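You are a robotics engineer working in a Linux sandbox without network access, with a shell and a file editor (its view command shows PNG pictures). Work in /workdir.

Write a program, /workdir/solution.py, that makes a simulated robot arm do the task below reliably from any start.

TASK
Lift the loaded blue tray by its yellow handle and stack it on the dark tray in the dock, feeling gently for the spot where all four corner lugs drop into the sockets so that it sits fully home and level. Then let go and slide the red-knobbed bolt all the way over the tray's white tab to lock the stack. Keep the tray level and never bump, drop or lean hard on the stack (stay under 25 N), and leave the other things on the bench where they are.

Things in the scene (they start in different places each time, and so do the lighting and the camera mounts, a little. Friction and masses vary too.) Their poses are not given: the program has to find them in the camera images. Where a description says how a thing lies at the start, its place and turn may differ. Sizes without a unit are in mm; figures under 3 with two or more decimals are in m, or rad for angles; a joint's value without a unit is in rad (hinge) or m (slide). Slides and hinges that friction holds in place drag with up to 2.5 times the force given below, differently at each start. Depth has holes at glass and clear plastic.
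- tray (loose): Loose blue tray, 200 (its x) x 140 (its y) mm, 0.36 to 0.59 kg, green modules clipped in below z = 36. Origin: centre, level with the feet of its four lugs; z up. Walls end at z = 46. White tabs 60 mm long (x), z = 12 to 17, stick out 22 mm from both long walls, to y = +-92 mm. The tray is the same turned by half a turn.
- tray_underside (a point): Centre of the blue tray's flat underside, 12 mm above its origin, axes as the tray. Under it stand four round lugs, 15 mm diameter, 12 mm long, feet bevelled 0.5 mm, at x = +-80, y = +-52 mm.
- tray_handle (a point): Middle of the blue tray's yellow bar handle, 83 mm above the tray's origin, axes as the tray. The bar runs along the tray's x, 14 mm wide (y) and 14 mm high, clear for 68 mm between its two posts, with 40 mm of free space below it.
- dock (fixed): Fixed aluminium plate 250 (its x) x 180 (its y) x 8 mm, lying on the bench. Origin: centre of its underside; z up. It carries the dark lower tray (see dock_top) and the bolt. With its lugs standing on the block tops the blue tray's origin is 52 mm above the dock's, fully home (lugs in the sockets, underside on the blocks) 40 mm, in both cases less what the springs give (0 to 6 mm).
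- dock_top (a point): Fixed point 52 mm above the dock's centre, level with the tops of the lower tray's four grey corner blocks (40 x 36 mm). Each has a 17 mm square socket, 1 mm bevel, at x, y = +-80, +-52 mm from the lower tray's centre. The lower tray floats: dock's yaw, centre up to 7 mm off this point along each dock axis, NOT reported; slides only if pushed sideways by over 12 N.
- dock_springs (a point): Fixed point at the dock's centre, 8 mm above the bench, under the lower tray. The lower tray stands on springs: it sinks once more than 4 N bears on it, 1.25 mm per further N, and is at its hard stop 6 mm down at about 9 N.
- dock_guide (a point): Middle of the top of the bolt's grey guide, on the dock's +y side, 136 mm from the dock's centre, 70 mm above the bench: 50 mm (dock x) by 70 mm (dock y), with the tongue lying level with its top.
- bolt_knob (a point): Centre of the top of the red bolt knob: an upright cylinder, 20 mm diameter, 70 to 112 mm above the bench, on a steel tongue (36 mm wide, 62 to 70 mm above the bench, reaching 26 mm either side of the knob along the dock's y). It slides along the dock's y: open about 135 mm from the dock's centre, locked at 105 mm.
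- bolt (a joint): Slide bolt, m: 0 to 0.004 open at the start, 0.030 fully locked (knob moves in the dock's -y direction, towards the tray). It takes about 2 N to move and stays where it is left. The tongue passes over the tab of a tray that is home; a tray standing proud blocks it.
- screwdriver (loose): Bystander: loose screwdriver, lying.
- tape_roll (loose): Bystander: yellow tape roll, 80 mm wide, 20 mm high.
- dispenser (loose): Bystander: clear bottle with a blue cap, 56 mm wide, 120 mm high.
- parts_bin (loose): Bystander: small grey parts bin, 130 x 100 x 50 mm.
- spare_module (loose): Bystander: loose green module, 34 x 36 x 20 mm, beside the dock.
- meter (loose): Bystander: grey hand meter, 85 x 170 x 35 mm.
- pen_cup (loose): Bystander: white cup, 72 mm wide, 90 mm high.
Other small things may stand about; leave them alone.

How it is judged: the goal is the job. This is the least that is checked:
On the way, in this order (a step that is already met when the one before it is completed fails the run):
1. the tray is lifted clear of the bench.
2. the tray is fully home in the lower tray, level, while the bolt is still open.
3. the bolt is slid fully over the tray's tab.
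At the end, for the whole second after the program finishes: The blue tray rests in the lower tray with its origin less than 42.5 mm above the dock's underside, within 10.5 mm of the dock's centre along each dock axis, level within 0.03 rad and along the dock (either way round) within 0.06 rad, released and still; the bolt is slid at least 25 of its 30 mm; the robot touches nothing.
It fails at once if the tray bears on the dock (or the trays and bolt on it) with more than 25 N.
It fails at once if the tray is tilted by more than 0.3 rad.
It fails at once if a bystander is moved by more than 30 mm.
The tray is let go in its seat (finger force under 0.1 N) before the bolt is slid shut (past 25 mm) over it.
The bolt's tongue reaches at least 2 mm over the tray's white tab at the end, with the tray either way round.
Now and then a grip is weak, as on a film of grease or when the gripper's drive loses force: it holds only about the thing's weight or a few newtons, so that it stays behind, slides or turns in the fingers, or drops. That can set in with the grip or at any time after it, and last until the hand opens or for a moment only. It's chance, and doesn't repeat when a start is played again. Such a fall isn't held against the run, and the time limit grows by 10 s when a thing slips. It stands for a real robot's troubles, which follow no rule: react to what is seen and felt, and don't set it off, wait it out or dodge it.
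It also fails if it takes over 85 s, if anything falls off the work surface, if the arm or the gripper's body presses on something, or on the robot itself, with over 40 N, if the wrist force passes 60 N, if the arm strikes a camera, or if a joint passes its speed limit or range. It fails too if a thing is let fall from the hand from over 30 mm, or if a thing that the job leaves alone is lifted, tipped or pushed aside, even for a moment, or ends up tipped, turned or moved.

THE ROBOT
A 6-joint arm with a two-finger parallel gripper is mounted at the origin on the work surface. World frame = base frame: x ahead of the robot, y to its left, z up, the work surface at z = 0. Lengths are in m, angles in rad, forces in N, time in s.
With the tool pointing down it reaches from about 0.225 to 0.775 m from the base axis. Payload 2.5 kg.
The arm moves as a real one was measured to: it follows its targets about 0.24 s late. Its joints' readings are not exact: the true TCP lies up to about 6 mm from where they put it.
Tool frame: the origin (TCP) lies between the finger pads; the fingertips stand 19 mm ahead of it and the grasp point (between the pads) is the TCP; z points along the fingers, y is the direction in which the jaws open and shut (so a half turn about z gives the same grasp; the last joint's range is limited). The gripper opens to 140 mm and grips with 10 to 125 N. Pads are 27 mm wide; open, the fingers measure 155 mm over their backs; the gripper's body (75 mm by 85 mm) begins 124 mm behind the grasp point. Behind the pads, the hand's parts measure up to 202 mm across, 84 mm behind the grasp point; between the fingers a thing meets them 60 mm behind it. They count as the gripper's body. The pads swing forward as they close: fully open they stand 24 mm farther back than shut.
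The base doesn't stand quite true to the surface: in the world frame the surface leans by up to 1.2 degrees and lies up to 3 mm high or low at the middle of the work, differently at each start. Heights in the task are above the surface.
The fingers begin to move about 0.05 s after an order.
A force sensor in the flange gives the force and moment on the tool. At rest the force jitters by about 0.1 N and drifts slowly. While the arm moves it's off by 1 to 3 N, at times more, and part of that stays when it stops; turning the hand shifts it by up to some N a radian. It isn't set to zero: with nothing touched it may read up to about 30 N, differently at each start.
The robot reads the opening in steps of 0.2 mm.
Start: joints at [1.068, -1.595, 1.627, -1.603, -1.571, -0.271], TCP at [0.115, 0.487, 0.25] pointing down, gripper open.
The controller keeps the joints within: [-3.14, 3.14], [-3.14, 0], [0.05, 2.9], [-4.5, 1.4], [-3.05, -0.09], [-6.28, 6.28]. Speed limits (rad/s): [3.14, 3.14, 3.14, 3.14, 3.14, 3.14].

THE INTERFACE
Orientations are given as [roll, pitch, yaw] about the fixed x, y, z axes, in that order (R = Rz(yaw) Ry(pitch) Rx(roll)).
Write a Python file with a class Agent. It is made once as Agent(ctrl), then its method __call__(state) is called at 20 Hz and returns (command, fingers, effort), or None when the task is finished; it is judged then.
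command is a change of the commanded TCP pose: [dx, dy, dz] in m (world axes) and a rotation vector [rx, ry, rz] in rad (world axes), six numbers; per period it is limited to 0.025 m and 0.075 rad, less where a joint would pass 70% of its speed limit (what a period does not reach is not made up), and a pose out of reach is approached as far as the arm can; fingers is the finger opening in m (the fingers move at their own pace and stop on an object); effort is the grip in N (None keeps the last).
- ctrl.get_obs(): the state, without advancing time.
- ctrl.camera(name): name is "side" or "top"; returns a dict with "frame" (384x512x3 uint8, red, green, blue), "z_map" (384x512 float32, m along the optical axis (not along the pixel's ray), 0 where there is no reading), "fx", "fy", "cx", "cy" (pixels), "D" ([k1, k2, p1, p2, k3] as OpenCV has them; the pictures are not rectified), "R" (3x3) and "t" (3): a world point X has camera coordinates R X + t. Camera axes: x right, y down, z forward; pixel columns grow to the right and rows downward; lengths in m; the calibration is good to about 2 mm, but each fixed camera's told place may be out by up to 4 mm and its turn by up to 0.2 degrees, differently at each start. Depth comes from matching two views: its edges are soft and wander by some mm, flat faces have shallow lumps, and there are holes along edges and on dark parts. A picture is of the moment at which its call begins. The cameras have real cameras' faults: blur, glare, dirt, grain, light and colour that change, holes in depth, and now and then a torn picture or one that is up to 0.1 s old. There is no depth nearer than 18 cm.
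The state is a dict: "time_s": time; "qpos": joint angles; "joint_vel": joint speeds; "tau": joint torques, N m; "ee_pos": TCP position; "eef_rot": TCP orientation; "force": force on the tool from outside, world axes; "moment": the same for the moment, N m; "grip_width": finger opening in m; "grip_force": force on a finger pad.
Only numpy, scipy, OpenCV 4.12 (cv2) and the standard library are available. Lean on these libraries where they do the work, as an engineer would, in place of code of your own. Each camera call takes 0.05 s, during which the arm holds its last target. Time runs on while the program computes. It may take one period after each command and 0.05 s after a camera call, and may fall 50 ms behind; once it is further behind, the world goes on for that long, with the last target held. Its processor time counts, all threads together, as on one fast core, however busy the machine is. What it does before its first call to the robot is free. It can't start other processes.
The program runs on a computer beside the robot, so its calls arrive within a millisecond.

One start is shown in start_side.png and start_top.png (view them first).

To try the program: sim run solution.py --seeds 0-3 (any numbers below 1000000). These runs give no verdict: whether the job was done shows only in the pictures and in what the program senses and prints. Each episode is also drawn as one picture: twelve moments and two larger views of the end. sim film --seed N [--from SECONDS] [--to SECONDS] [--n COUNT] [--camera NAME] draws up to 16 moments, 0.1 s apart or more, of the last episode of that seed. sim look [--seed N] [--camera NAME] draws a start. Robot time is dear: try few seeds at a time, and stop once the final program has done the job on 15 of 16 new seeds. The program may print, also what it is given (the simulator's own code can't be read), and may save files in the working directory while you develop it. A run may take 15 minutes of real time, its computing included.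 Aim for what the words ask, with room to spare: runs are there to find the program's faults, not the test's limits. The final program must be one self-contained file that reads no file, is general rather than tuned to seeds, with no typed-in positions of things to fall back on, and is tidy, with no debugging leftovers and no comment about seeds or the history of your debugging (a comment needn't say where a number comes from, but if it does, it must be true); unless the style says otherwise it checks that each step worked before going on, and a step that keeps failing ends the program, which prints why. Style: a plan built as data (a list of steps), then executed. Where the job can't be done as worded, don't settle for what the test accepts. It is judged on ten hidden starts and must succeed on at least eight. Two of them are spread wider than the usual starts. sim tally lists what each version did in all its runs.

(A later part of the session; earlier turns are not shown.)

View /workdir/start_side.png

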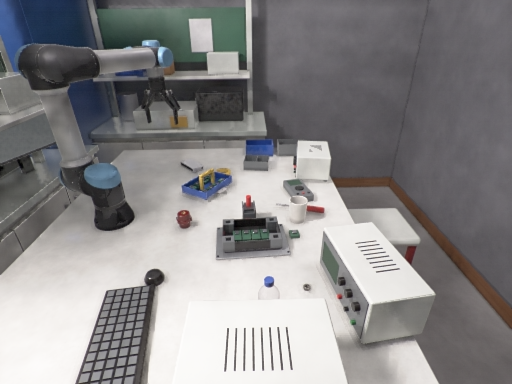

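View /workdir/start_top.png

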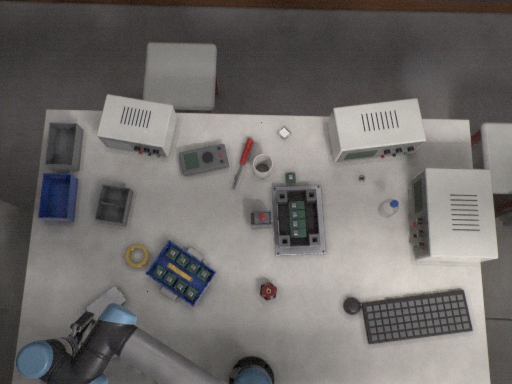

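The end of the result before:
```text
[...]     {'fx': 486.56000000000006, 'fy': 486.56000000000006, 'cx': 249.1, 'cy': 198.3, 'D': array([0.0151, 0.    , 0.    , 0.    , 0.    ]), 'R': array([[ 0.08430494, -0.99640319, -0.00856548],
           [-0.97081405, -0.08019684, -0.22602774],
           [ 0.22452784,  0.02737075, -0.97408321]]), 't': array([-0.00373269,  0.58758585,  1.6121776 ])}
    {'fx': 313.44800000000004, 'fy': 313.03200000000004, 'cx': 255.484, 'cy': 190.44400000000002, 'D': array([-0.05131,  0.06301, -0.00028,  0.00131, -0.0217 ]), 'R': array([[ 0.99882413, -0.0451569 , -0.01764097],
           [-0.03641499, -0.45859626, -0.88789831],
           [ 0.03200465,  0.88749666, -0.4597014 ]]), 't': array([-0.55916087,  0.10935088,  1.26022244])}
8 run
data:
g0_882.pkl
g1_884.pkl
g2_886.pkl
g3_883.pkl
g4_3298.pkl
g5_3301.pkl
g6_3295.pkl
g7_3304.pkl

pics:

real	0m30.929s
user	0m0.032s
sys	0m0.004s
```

```bash
cd /workdir; cat > v.py <<'E'
import numpy as np,pickle,glob,cv2
fs=sorted(glob.glob('data/g*.pkl'))
D=[pickle.load(open(f,'rb')) for f in fs]
for k in('top','side'):
    ims=[np.median([c['frame'] for c in d[k]],0).astype(np.uint8) for d in D]
    cv2.imwrite('m_%s.png'%k,np.vstack([np.hstack(ims[i:i+3]) for i in (0,3)]+[np.hstack(ims[6:8]+[ims[0]*0])])[...,::-1])
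E
python3 v.py
```

View /workdir/m_top.png

View /workdir/m_side.png

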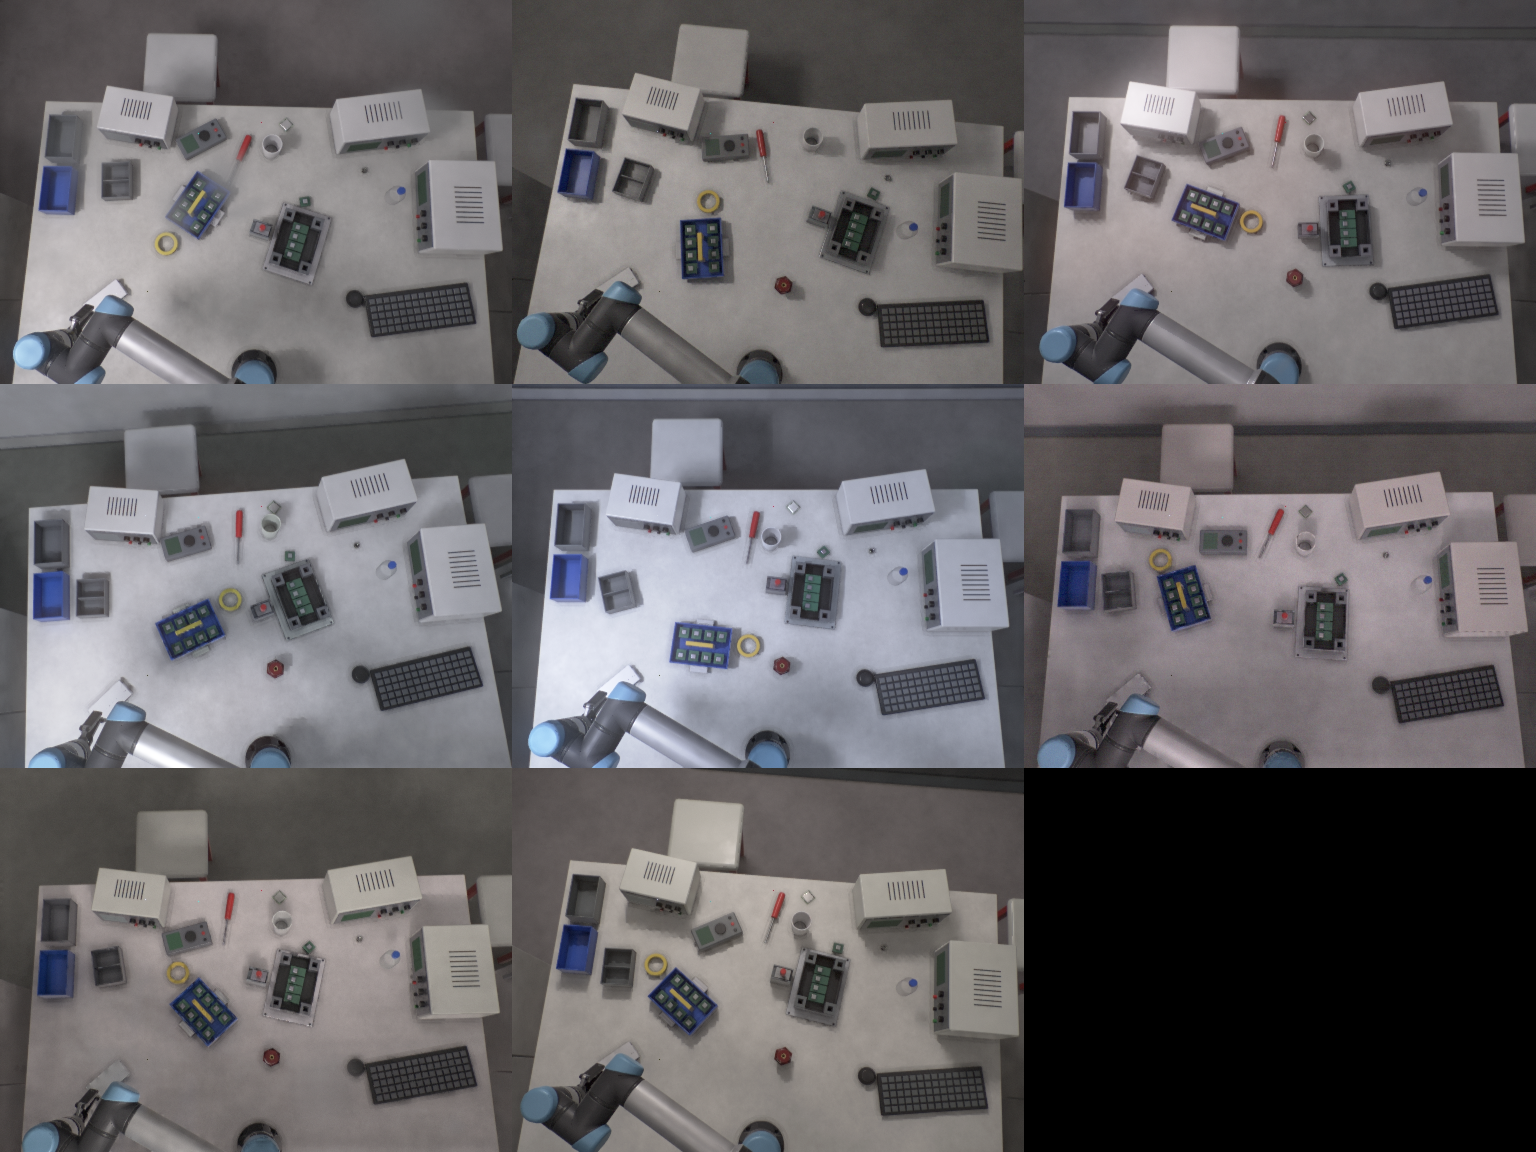

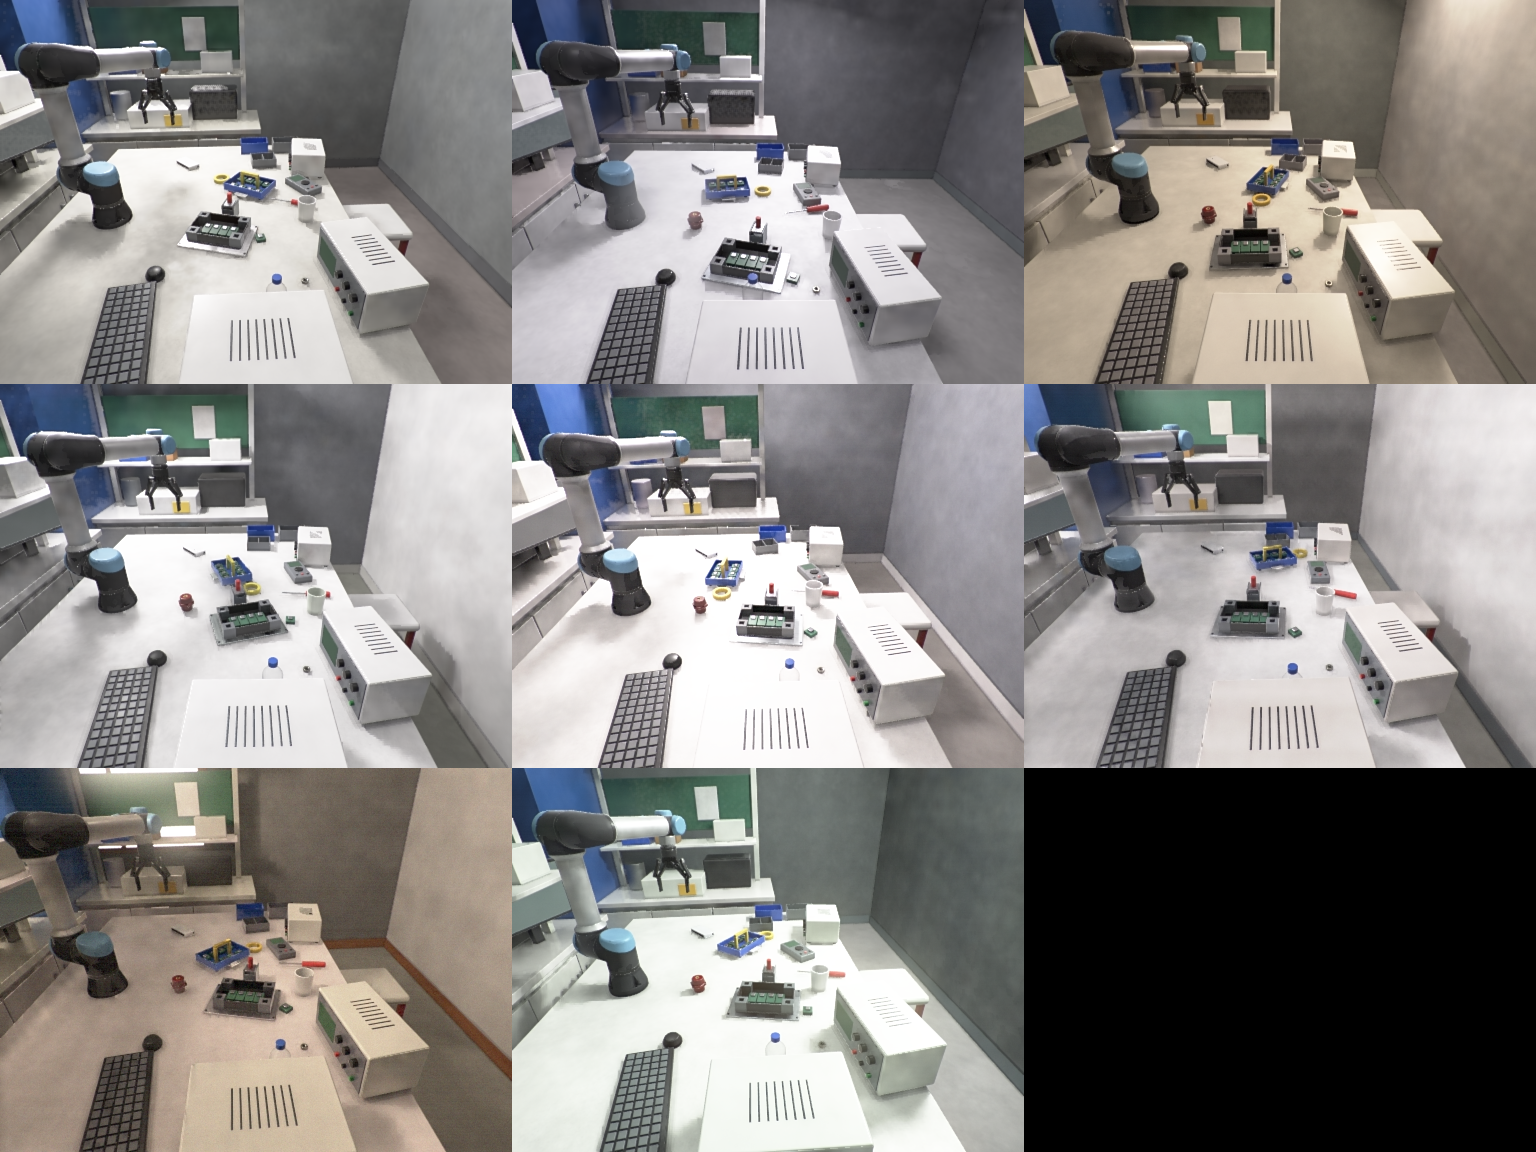

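```bash
cd /workdir; cat > v2.py <<'E'
import numpy as np,pickle,glob,cv2,warnings
warnings.simplefilter('ignore')
fs=sorted(glob.glob('data/g*.pkl'))
D=[pickle.load(open(f,'rb')) for f in fs]
def cloud(cs):
    c=cs[0]
    z=np.array([x['z_map'] for x in cs]);z[z==0]=np.nan;z=np.nanmedian(z,0)
    K=np.array([[c['fx'],0,c['cx']],[0,c['fy'],c['cy']],[0,0,1]])
    uv=np.stack(np.meshgrid(np.arange(512.),np.arange(384.)),-1)
    n=cv2.undistortPoints(uv.reshape(-1,1,2),K,c['D']).reshape(384,512,2)
    P=np.dstack([n*z[...,None],z])
    return (P-c['t'])@c['R']
for k,(x0,x1,y0,y1) in (('top',(150,350,160,290)),('side',(165,325,155,275))):
  rows=[]
  for i in (0,2,5):
    d=D[i]
    im=np.mean([c['frame'] for c in d[k]],0).astype(np.uint8)[...,::-1]
    P=cloud(d[k])
    h=cv2.applyColorMap(np.clip(np.nan_to_num((P[...,2]+.02)/.14*255),0,255).astype(np.uint8),cv2.COLORMAP_TURBO)
    h[np.isnan(P[...,2])]=0
    s=4 if k=='top' else 4.5
    rows.append(np.hstack([cv2.resize(im[y0:y1,x0:x1],None,fx=s,fy=s,interpolation=cv2.INTER_CUBIC),cv2.resize(h[y0:y1,x0:x1],None,fx=s,fy=s,interpolation=cv2.INTER_NEAREST)]))
  cv2.imwrite('z_%s.png'%k,np.vstack(rows))
for d in D:
  for k in ('top','side'):
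    P=cloud(d[k]).reshape(-1,3)
    m=(P[:,0]>.2)&(P[:,0]<.75)&(abs(P[:,1])<.4)&(abs(P[:,2])<.025)
    Q=P[m];w=np.ones(len(Q),bool);A=np.c_[Q[:,0]-.45,Q[:,1]-.1,np.ones(len(Q))]
    for t in (.01,.006,.004,.004,.004):
        co=np.linalg.lstsq(A[w],Q[w,2],rcond=None)[0];r=Q[:,2]-A@co;w=abs(r)<t
    z=np.array([x['z_map'] for x in d[k]]);z[z==0]=np.nan
    print(k,(co*1000).round(1),(r[w].std()*1000).round(2),w.mean().round(2),np.nanmedian(np.nanstd(z[:,200:300,200:300],0)),-d[k][0]['R'].T@d[k][0]['t'])
E
python3 v2.py
```

View /workdir/z_top.png

View /workdir/z_side.png

```text
top [-2.1 10.7  2. ] 2.13 0.64 0.0037893595 [0.2381405  0.00766276 1.7166474 ]
side [-4.6 11.8  0. ] 1.75 0.78 0.002885784 [ 0.53559582 -1.08318743  0.68151713]
top [ 1.6 14.8  0.8] 2.1 0.64 0.0036516564 [ 0.22945908 -0.00453885  1.69434798]
side [ 5.8 14.1 -0.8] 1.75 0.72 0.0030798323 [ 0.53380587 -1.07773621  0.67846236]
top [18.4  2.2  1.5] 2.09 0.66 0.0037372152 [0.23031836 0.00541479 1.72080714]
side [ 19.8   3.6 -11.1] 1.76 0.7 0.002842251 [ 0.53935561 -1.07084573  0.67373845]
top [-17.8   1.8   0.2] 2.1 0.65 0.0037223846 [0.26752979 0.04855496 1.7027187 ]
side [-18.8  -0.2  -0.2] 1.73 0.78 0.002979633 [ 0.56316548 -1.07713642  0.68819776]
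top [ 0.2 16.4 -8.7] 2.11 0.6 0.0038394525 [ 0.24282073 -0.00331234  1.72814065]
side [-0.4 18.7  1.8] 1.75 0.75 0.0027607484 [ 0.54308404 -1.09006047  0.68389999]
top [-13.1   2.8  10.2] 2.08 0.71 0.0036555936 [0.25906215 0.02489009 1.70164152]
side [-13.2   1.    7.2] 1.69 0.87 0.0027780293 [ 0.54734129 -1.05604116  0.67530381]
top [-11.2  -2.3  -5.3] 2.11 0.6 0.003873892 [0.27592833 0.02389487 1.72884438]
side [-12.1  -2.2   3.5] 1.71 0.8 0.002796079 [ 0.53650759 -1.06328713  0.69222564]
top [13.9 17.2 -1.2] 2.1 0.66 0.0036928183 [ 2.08772537e-01 -7.23240277e-04  1.70317385e+00]
side [ 8.9 17.3  5.4] 1.7 0.82 0.002737004 [ 0.5221524  -1.09354527  0.66655434]
```

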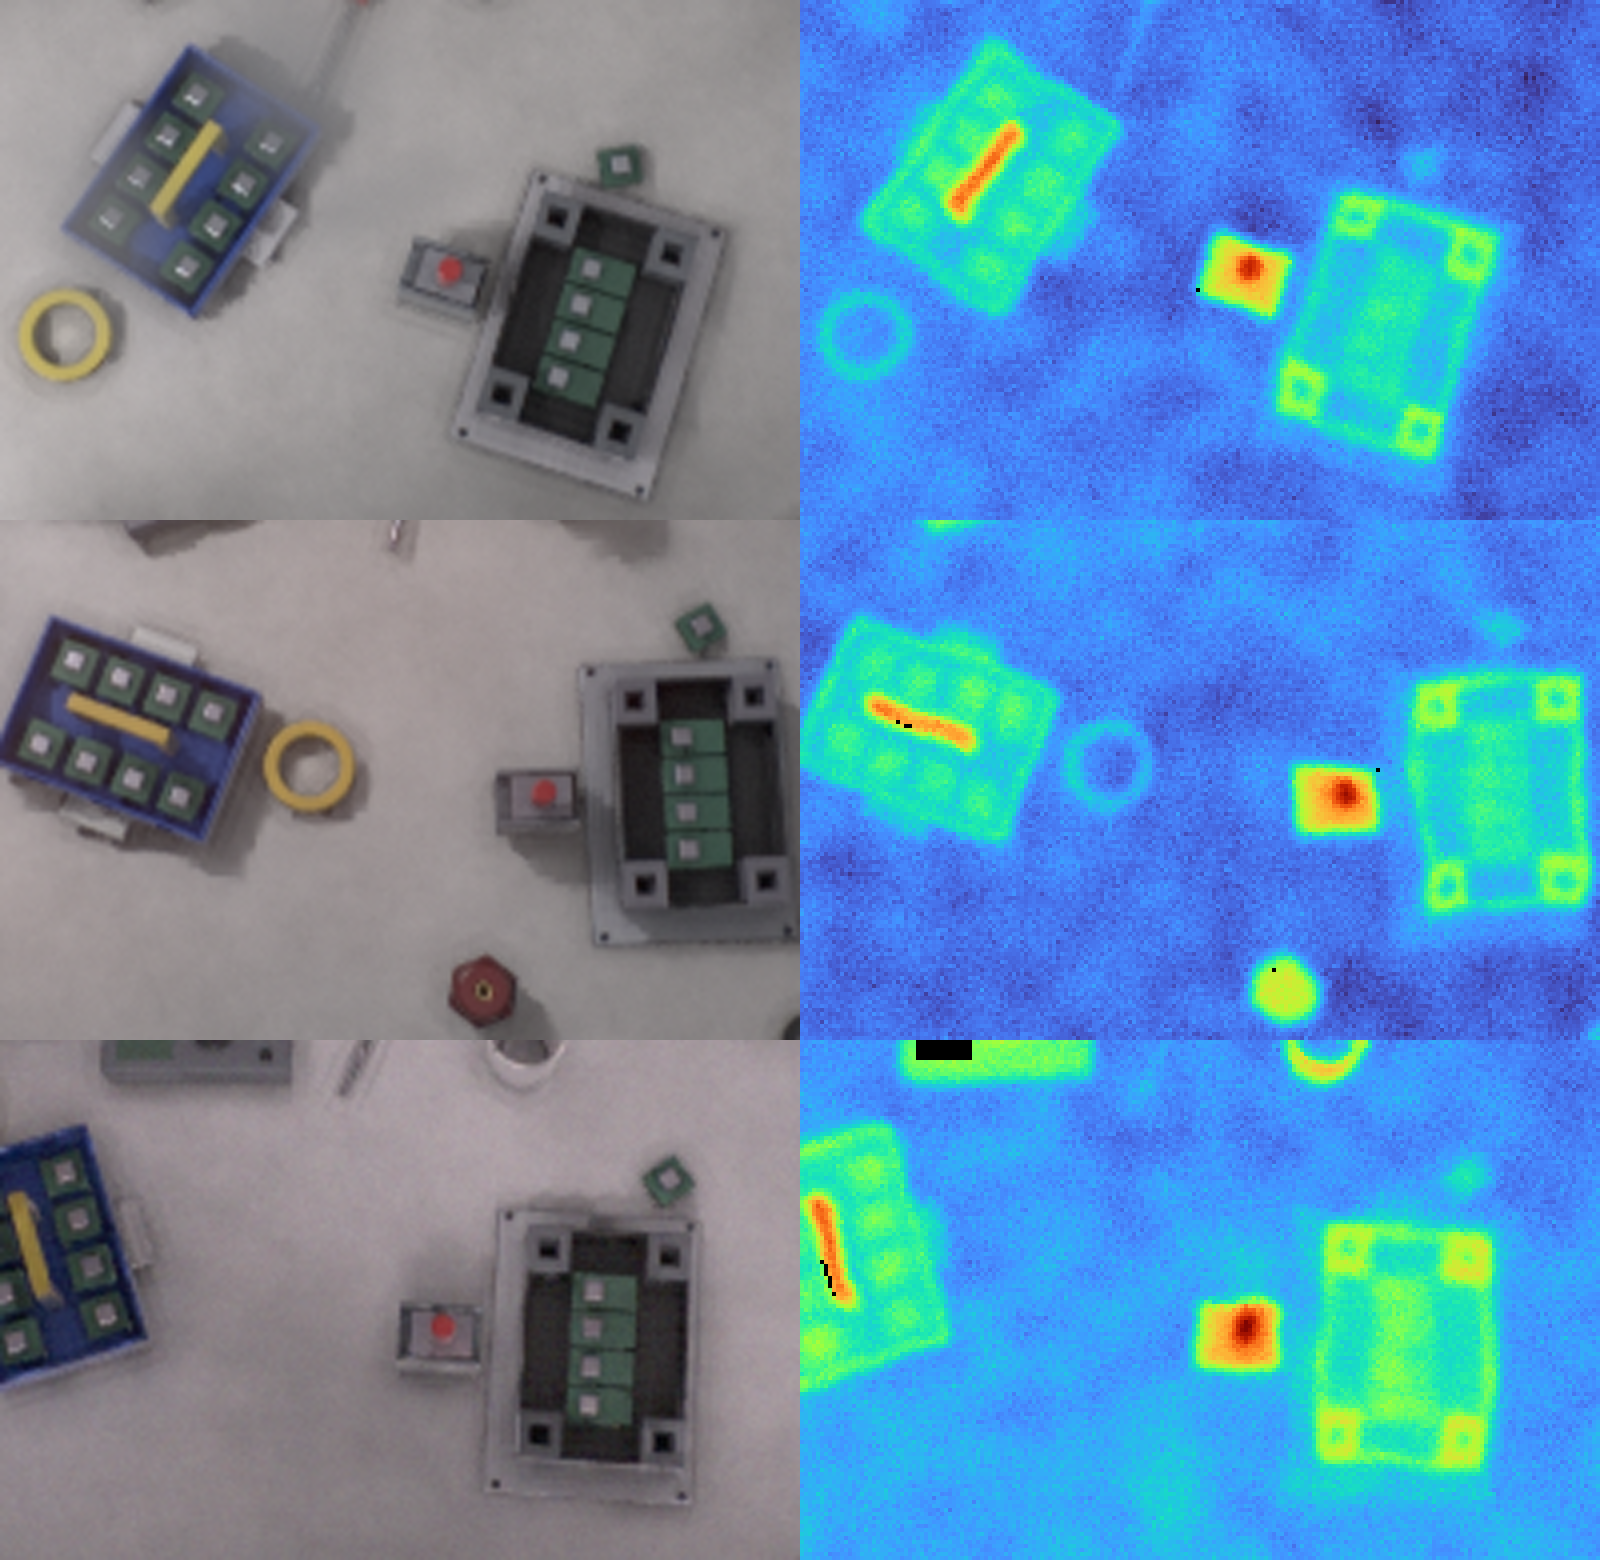

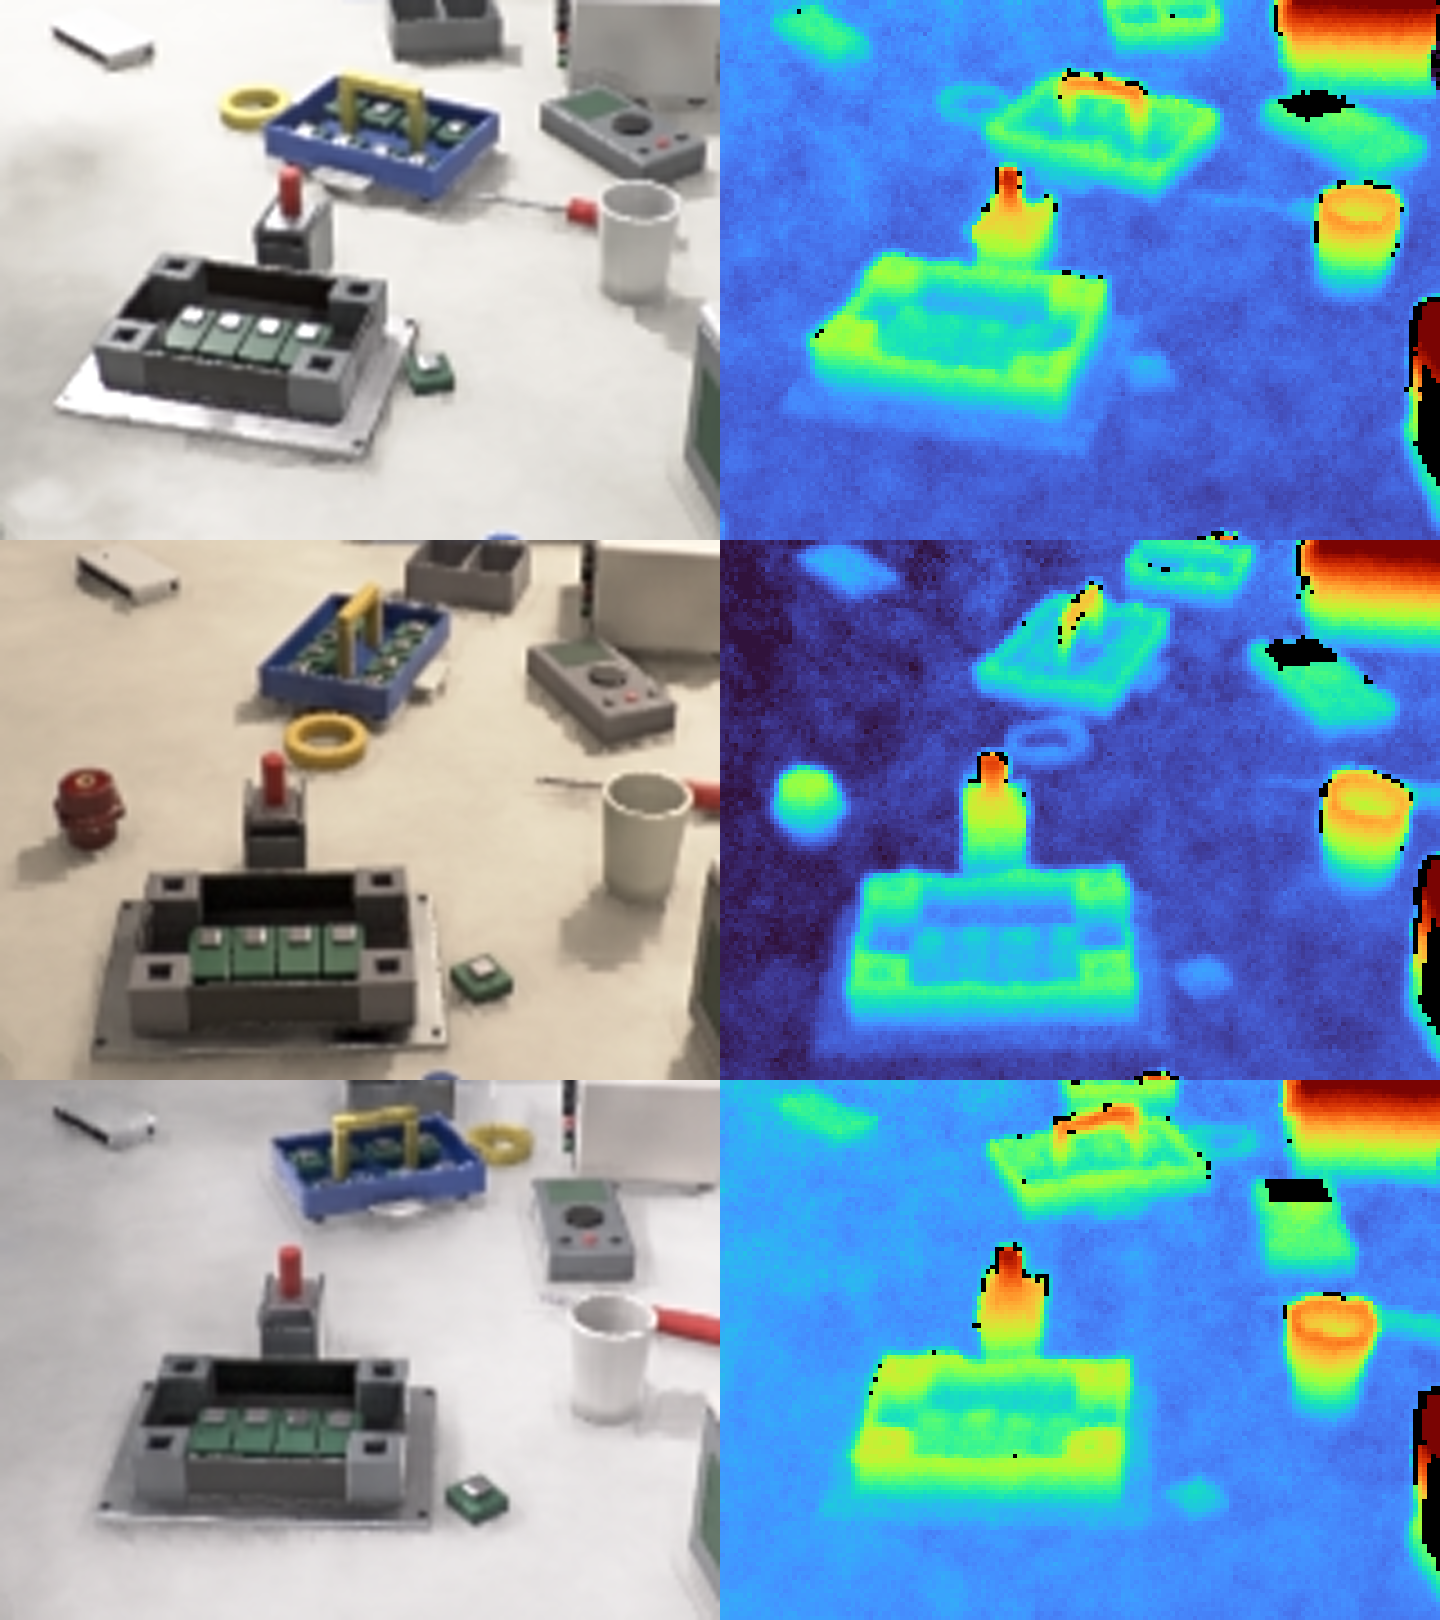

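```bash
cd /workdir; cat > per.py <<'E'
import numpy as np, cv2
from scipy import ndimage, optimize
from scipy.spatial.transform import Rotation
cv2.setNumThreads(1)
MM=1e-3
SOCKETS=np.array([[80,52,0],[80,-52,0],[-80,-52,0],[-80,52,0]])*MM
def pose(p=(0,0,0),yaw=0.):
    T=np.eye(4);T[:3,:3]=Rotation.from_euler('z',yaw).as_matrix();T[:3,3]=p;return T
def apply(T,X): return np.asarray(X)@T[:3,:3].T+T[:3,3]
def yaw_of(T): return np.arctan2(T[1,0],T[0,0])
class View:
    def __init__(s,shots,bench=np.eye(4)):
        c=shots[0]
        f=np.sort(np.array([x['frame'] for x in shots]),0)
        s.rgb=f[1:-1].mean(0,dtype=np.float32)
        z=np.array([x['z_map'] for x in shots]);n=(z>0).sum(0)
        s.depth=np.where(n>0,z.sum(0)/np.maximum(n,1),np.nan).astype(np.float32)
        s.K=np.array([[c['fx'],0,c['cx']],[0,c['fy'],c['cy']],[0,0,1]]);s.D=np.asarray(c['D'],float)
        s.T=np.eye(4);s.T[:3,:3]=c['R'];s.T[:3,3]=c['t'];s.T=s.T@bench
        h,w=s.depth.shape
        uv=np.stack(np.meshgrid(np.arange(w,dtype=np.float32),np.arange(h,dtype=np.float32)),-1)
        s.rays=np.dstack([cv2.undistortPoints(uv.reshape(-1,1,2),s.K,s.D).reshape(h,w,2),np.ones((h,w))])
    @property
    def eye(s): return np.linalg.inv(s.T)[:3,3]
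    def cloud(s): return apply(np.linalg.inv(s.T),s.rays*s.depth[...,None])
    def project(s,X):
        P=apply(s.T,X);x,y=P[...,0]/P[...,2],P[...,1]/P[...,2]
        k1,k2,p1,p2,k3=s.D;r=x*x+y*y;g=1+r*(k1+r*(k2+r*k3))
        return np.stack([s.K[0,0]*(x*g+2*p1*x*y+p2*(r+2*x*x))+s.K[0,2],s.K[1,1]*(y*g+p1*(r+2*y*y)+2*p2*x*y)+s.K[1,2]],-1)
    def sample(s,img,X,interp=cv2.INTER_CUBIC):
        uv=s.project(X).astype(np.float32)
        return cv2.remap(img,uv,None,interp,borderMode=cv2.BORDER_REPLICATE)
    def on_plane(s,uv,z):
        n=cv2.undistortPoints(np.asarray(uv,float).reshape(-1,1,2),s.K,s.D).reshape(-1,2)
        d=np.c_[n,np.ones(len(n))]@s.T[:3,:3];e=s.eye
        return e+d*((z-e[2])/d[:,2])[:,None]
def grid(hx,hy,step):
    x,y=np.meshgrid(np.arange(-hx,hx+step/2,step),np.arange(-hy,hy+step/2,step))
    return np.stack([x,y,0*x],-1)
def fit_plane(v):
    P=v.cloud()[::2,::2].reshape(-1,3)
    P=P[(P[:,0]>.12)&(P[:,0]<.8)&(abs(P[:,1])<.55)&(abs(P[:,2])<.03)]
    A=np.c_[P[:,0]-.45,P[:,1],np.ones(len(P))];w=np.ones(len(P),bool)
    for t in (.012,.008,.005,.004,.004,.004):
        co=np.linalg.lstsq(A[w],P[w,2],rcond=None)[0];w=abs(P[:,2]-A@co)<t
    return co
def bench_frame(views):
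    co=np.mean([fit_plane(v) for v in views],0)
    n=np.array([-co[0],-co[1],1.]);n/=np.linalg.norm(n)
    T=np.eye(4);T[:3,:3]=Rotation.from_rotvec(np.cross([0,0,1],n)).as_matrix();T[2,3]=-.45*co[0]
    return T
def prep(v):
    P=v.cloud();co=fit_plane(v)
    v.height=P[...,2]-co[2]
    m=(abs(v.height)<.005)&(P[...,0]>.12)&(P[...,0]<.8)&(abs(P[...,1])<.5)
    v.white=np.median(v.rgb[m],0);v.img=v.rgb/v.white;v.P=P
def blobs(mask,lo,hi):
    n,lab,st,_=cv2.connectedComponentsWithStats(mask.astype(np.uint8))
    return [np.argwhere(lab==i)[:,::-1] for i in range(1,n) if lo<=st[i,4]<=hi]
def find_handle(v):
    r,g,b=v.img.transpose(2,0,1);y=np.minimum(r,g)-b
    out=[]
    for uv in blobs((y>.15)&(v.height>.05)&(v.height<.2),30,400):
        P=v.on_plane(uv,.09);c=P.mean(0);w,e=np.linalg.eigh(np.cov(P[:,:2].T))
        L,W=np.sqrt(12*w[::-1]);out.append((abs(L-.096)+abs(W-.016),pose([c[0],c[1],0],np.arctan2(e[1,1],e[0,1])),L,W))
    return min(out,key=lambda o:o[0])[1:]
def socket_map(v,T,h=.2):
    g=np.log(v.sample(v.img.mean(2),apply(T,grid(h,h,MM))).clip(.02)+.05)
    return g
def find_dock(v):
    r,g,b=v.img.transpose(2,0,1);red=r-np.maximum(g,b)
    best=(-9,)
    for uv in blobs((red>.15)&(v.height>.07)&(v.height<.135),10,120):
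        k=v.on_plane(uv,.110).mean(0)
        T=pose([k[0],k[1],.052]);G=socket_map(v,T,.25)
        inner=cv2.blur(G,(11,11));ring=(cv2.blur(G,(33,33))*33**2-cv2.blur(G,(21,21))*21**2)/(33**2-21**2)
        resp=ring-inner
        off=grid(.012,.014,MM).reshape(-1,3)+[0,-.133,0]
        for yaw in np.arange(-np.pi,np.pi,.015):
            X=apply(pose(yaw=yaw),off[:,None]+SOCKETS)
            ij=np.rint(X/MM+250).astype(int);s=resp[ij[...,1],ij[...,0]];s=s.mean(1)+s.min(1);i=s.argmax()
            if s[i]>best[0]: best=(s[i],pose(T[:3,3]+X[i].mean(0),yaw),k)
    return best
def refine_sockets(v,T):
    q=grid(.015,.014,MM);box=lambda u,h:1/(1+np.exp((abs(u)-h)/.0012))
    t=(box(q[...,0],.009)*box(q[...,1],.009)).ravel();t-=t.mean();t/=np.linalg.norm(t)
    X=SOCKETS[:,None]+q.reshape(-1,3);g=v.img.mean(2)
    def cost(p):
        s=v.sample(g,apply(T@pose([p[0]*MM,p[1]*MM,0],p[2]*.01),X));s=s-s.mean(1,keepdims=True)
        return (s@t/np.linalg.norm(s,axis=1)).mean()
    r=optimize.minimize(cost,np.zeros(3),method='Nelder-Mead',options=dict(initial_simplex=np.vstack([np.zeros(3),2*np.eye(3)]),xatol=.05,fatol=1e-4))
    p=r.x;return T@pose([p[0]*MM,p[1]*MM,0],p[2]*.01),-r.fun
E
cat > t1.py <<'E'
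from per import *
import pickle,glob,time
rows=[];tr=[];tr2=[]
for f in sorted(glob.glob('data/g*.pkl')):
    d=pickle.load(open(f,'rb'));t0=time.process_time()
    B=bench_frame([View(d[k]) for k in('top','side')])
    top,side=View(d['top'],B),View(d['side'],B);prep(top);prep(side)
    H,L,W=find_handle(top);s,T,k=find_dock(top)
    T1,c1=refine_sockets(top,T);T2,c2=refine_sockets(side,T1)
    print(H[:2,3].round(3),round(yaw_of(H),2),round(L,3),round(W,3),'dock',round(s,2),T1[:2,3].round(4),round(yaw_of(T1),4),round(c1,2),round(c2,2),((T2-T1)[:2,3]*1000).round(1),round(yaw_of(T2)-yaw_of(T1),4),(apply(np.linalg.inv(T1),k)*1000).round(1),round(time.process_time()-t0,2))
    q=grid(.13,.18,MM)
    rows.append(np.vstack([v.sample(v.img,apply(TT,q))[::-1] for v,TT in((top,T1),(side,T2))]))
    tr.append(top.sample(top.img,apply(H,grid(.13,.11,MM)+[0,0,.036]))[::-1])
cv2.imwrite('a.png',(np.hstack(rows)[...,::-1]*230).clip(0,255).astype(np.uint8))
cv2.imwrite('b.png',cv2.resize((np.vstack([np.hstack(tr[:4]),np.hstack(tr[4:])])[...,::-1]*230).clip(0,255).astype(np.uint8),None,fx=1.7,fy=1.7))
E
OMP_NUM_THREADS=1 python3 t1.py
```

View /workdir/a.png

View /workdir/b.png

```text
[0.559 0.209] 2.59 0.091 0.015 dock 2.28 [ 0.438  -0.1379] -0.2895 0.97 0.97 [ 0.5 -0.7] -0.0009 [ -1.  125.4  58. ] 0.57
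[0.387 0.239] -2.98 0.093 0.014 dock 2.6 [ 0.5    -0.2772] -0.2459 0.96 0.97 [ 4.1 -0.9] 0.0012 [  0.8 131.6  58. ] 0.51
[0.513 0.259] 1.23 0.09 0.014 dock 2.43 [ 0.4644 -0.2397] 0.0508 0.97 0.92 [ 5.6 -6.4] -0.0035 [ -4.2 139.3  58. ] 0.68
[0.446 0.233] 1.93 0.087 0.015 dock 1.86 [ 0.5283 -0.1517] 0.2701 0.96 0.93 [ 1.2 -6.6] -0.004 [ -2.5 139.3  58. ] 0.47
[0.361 0.224] 1.46 0.085 0.014 dock 1.82 [ 0.5472 -0.1594] -0.1301 0.97 0.97 [ 0.3 -0.4] 0.0016 [  5.7 124.4  58. ] 0.48
[0.553 0.33 ] -2.85 0.088 0.014 dock 2.42 [ 0.4689 -0.1565] -0.0737 0.96 0.94 [-1.3 10.7] -0.0005 [ -2.9 139.7  58. ] 0.44
[0.449 0.181] -2.43 0.091 0.013 dock 2.61 [ 0.539  -0.1408] -0.2524 0.97 0.94 [1.5 1.2] 0.004 [ -6.7 130.3  58. ] 0.41
[0.447 0.305] 0.92 0.089 0.012 dock 2.52 [ 0.5504 -0.1606] -0.164 0.97 0.96 [-2.4  1.1] -0.001 [ -6.4 133.7  58. ] 0.37
```

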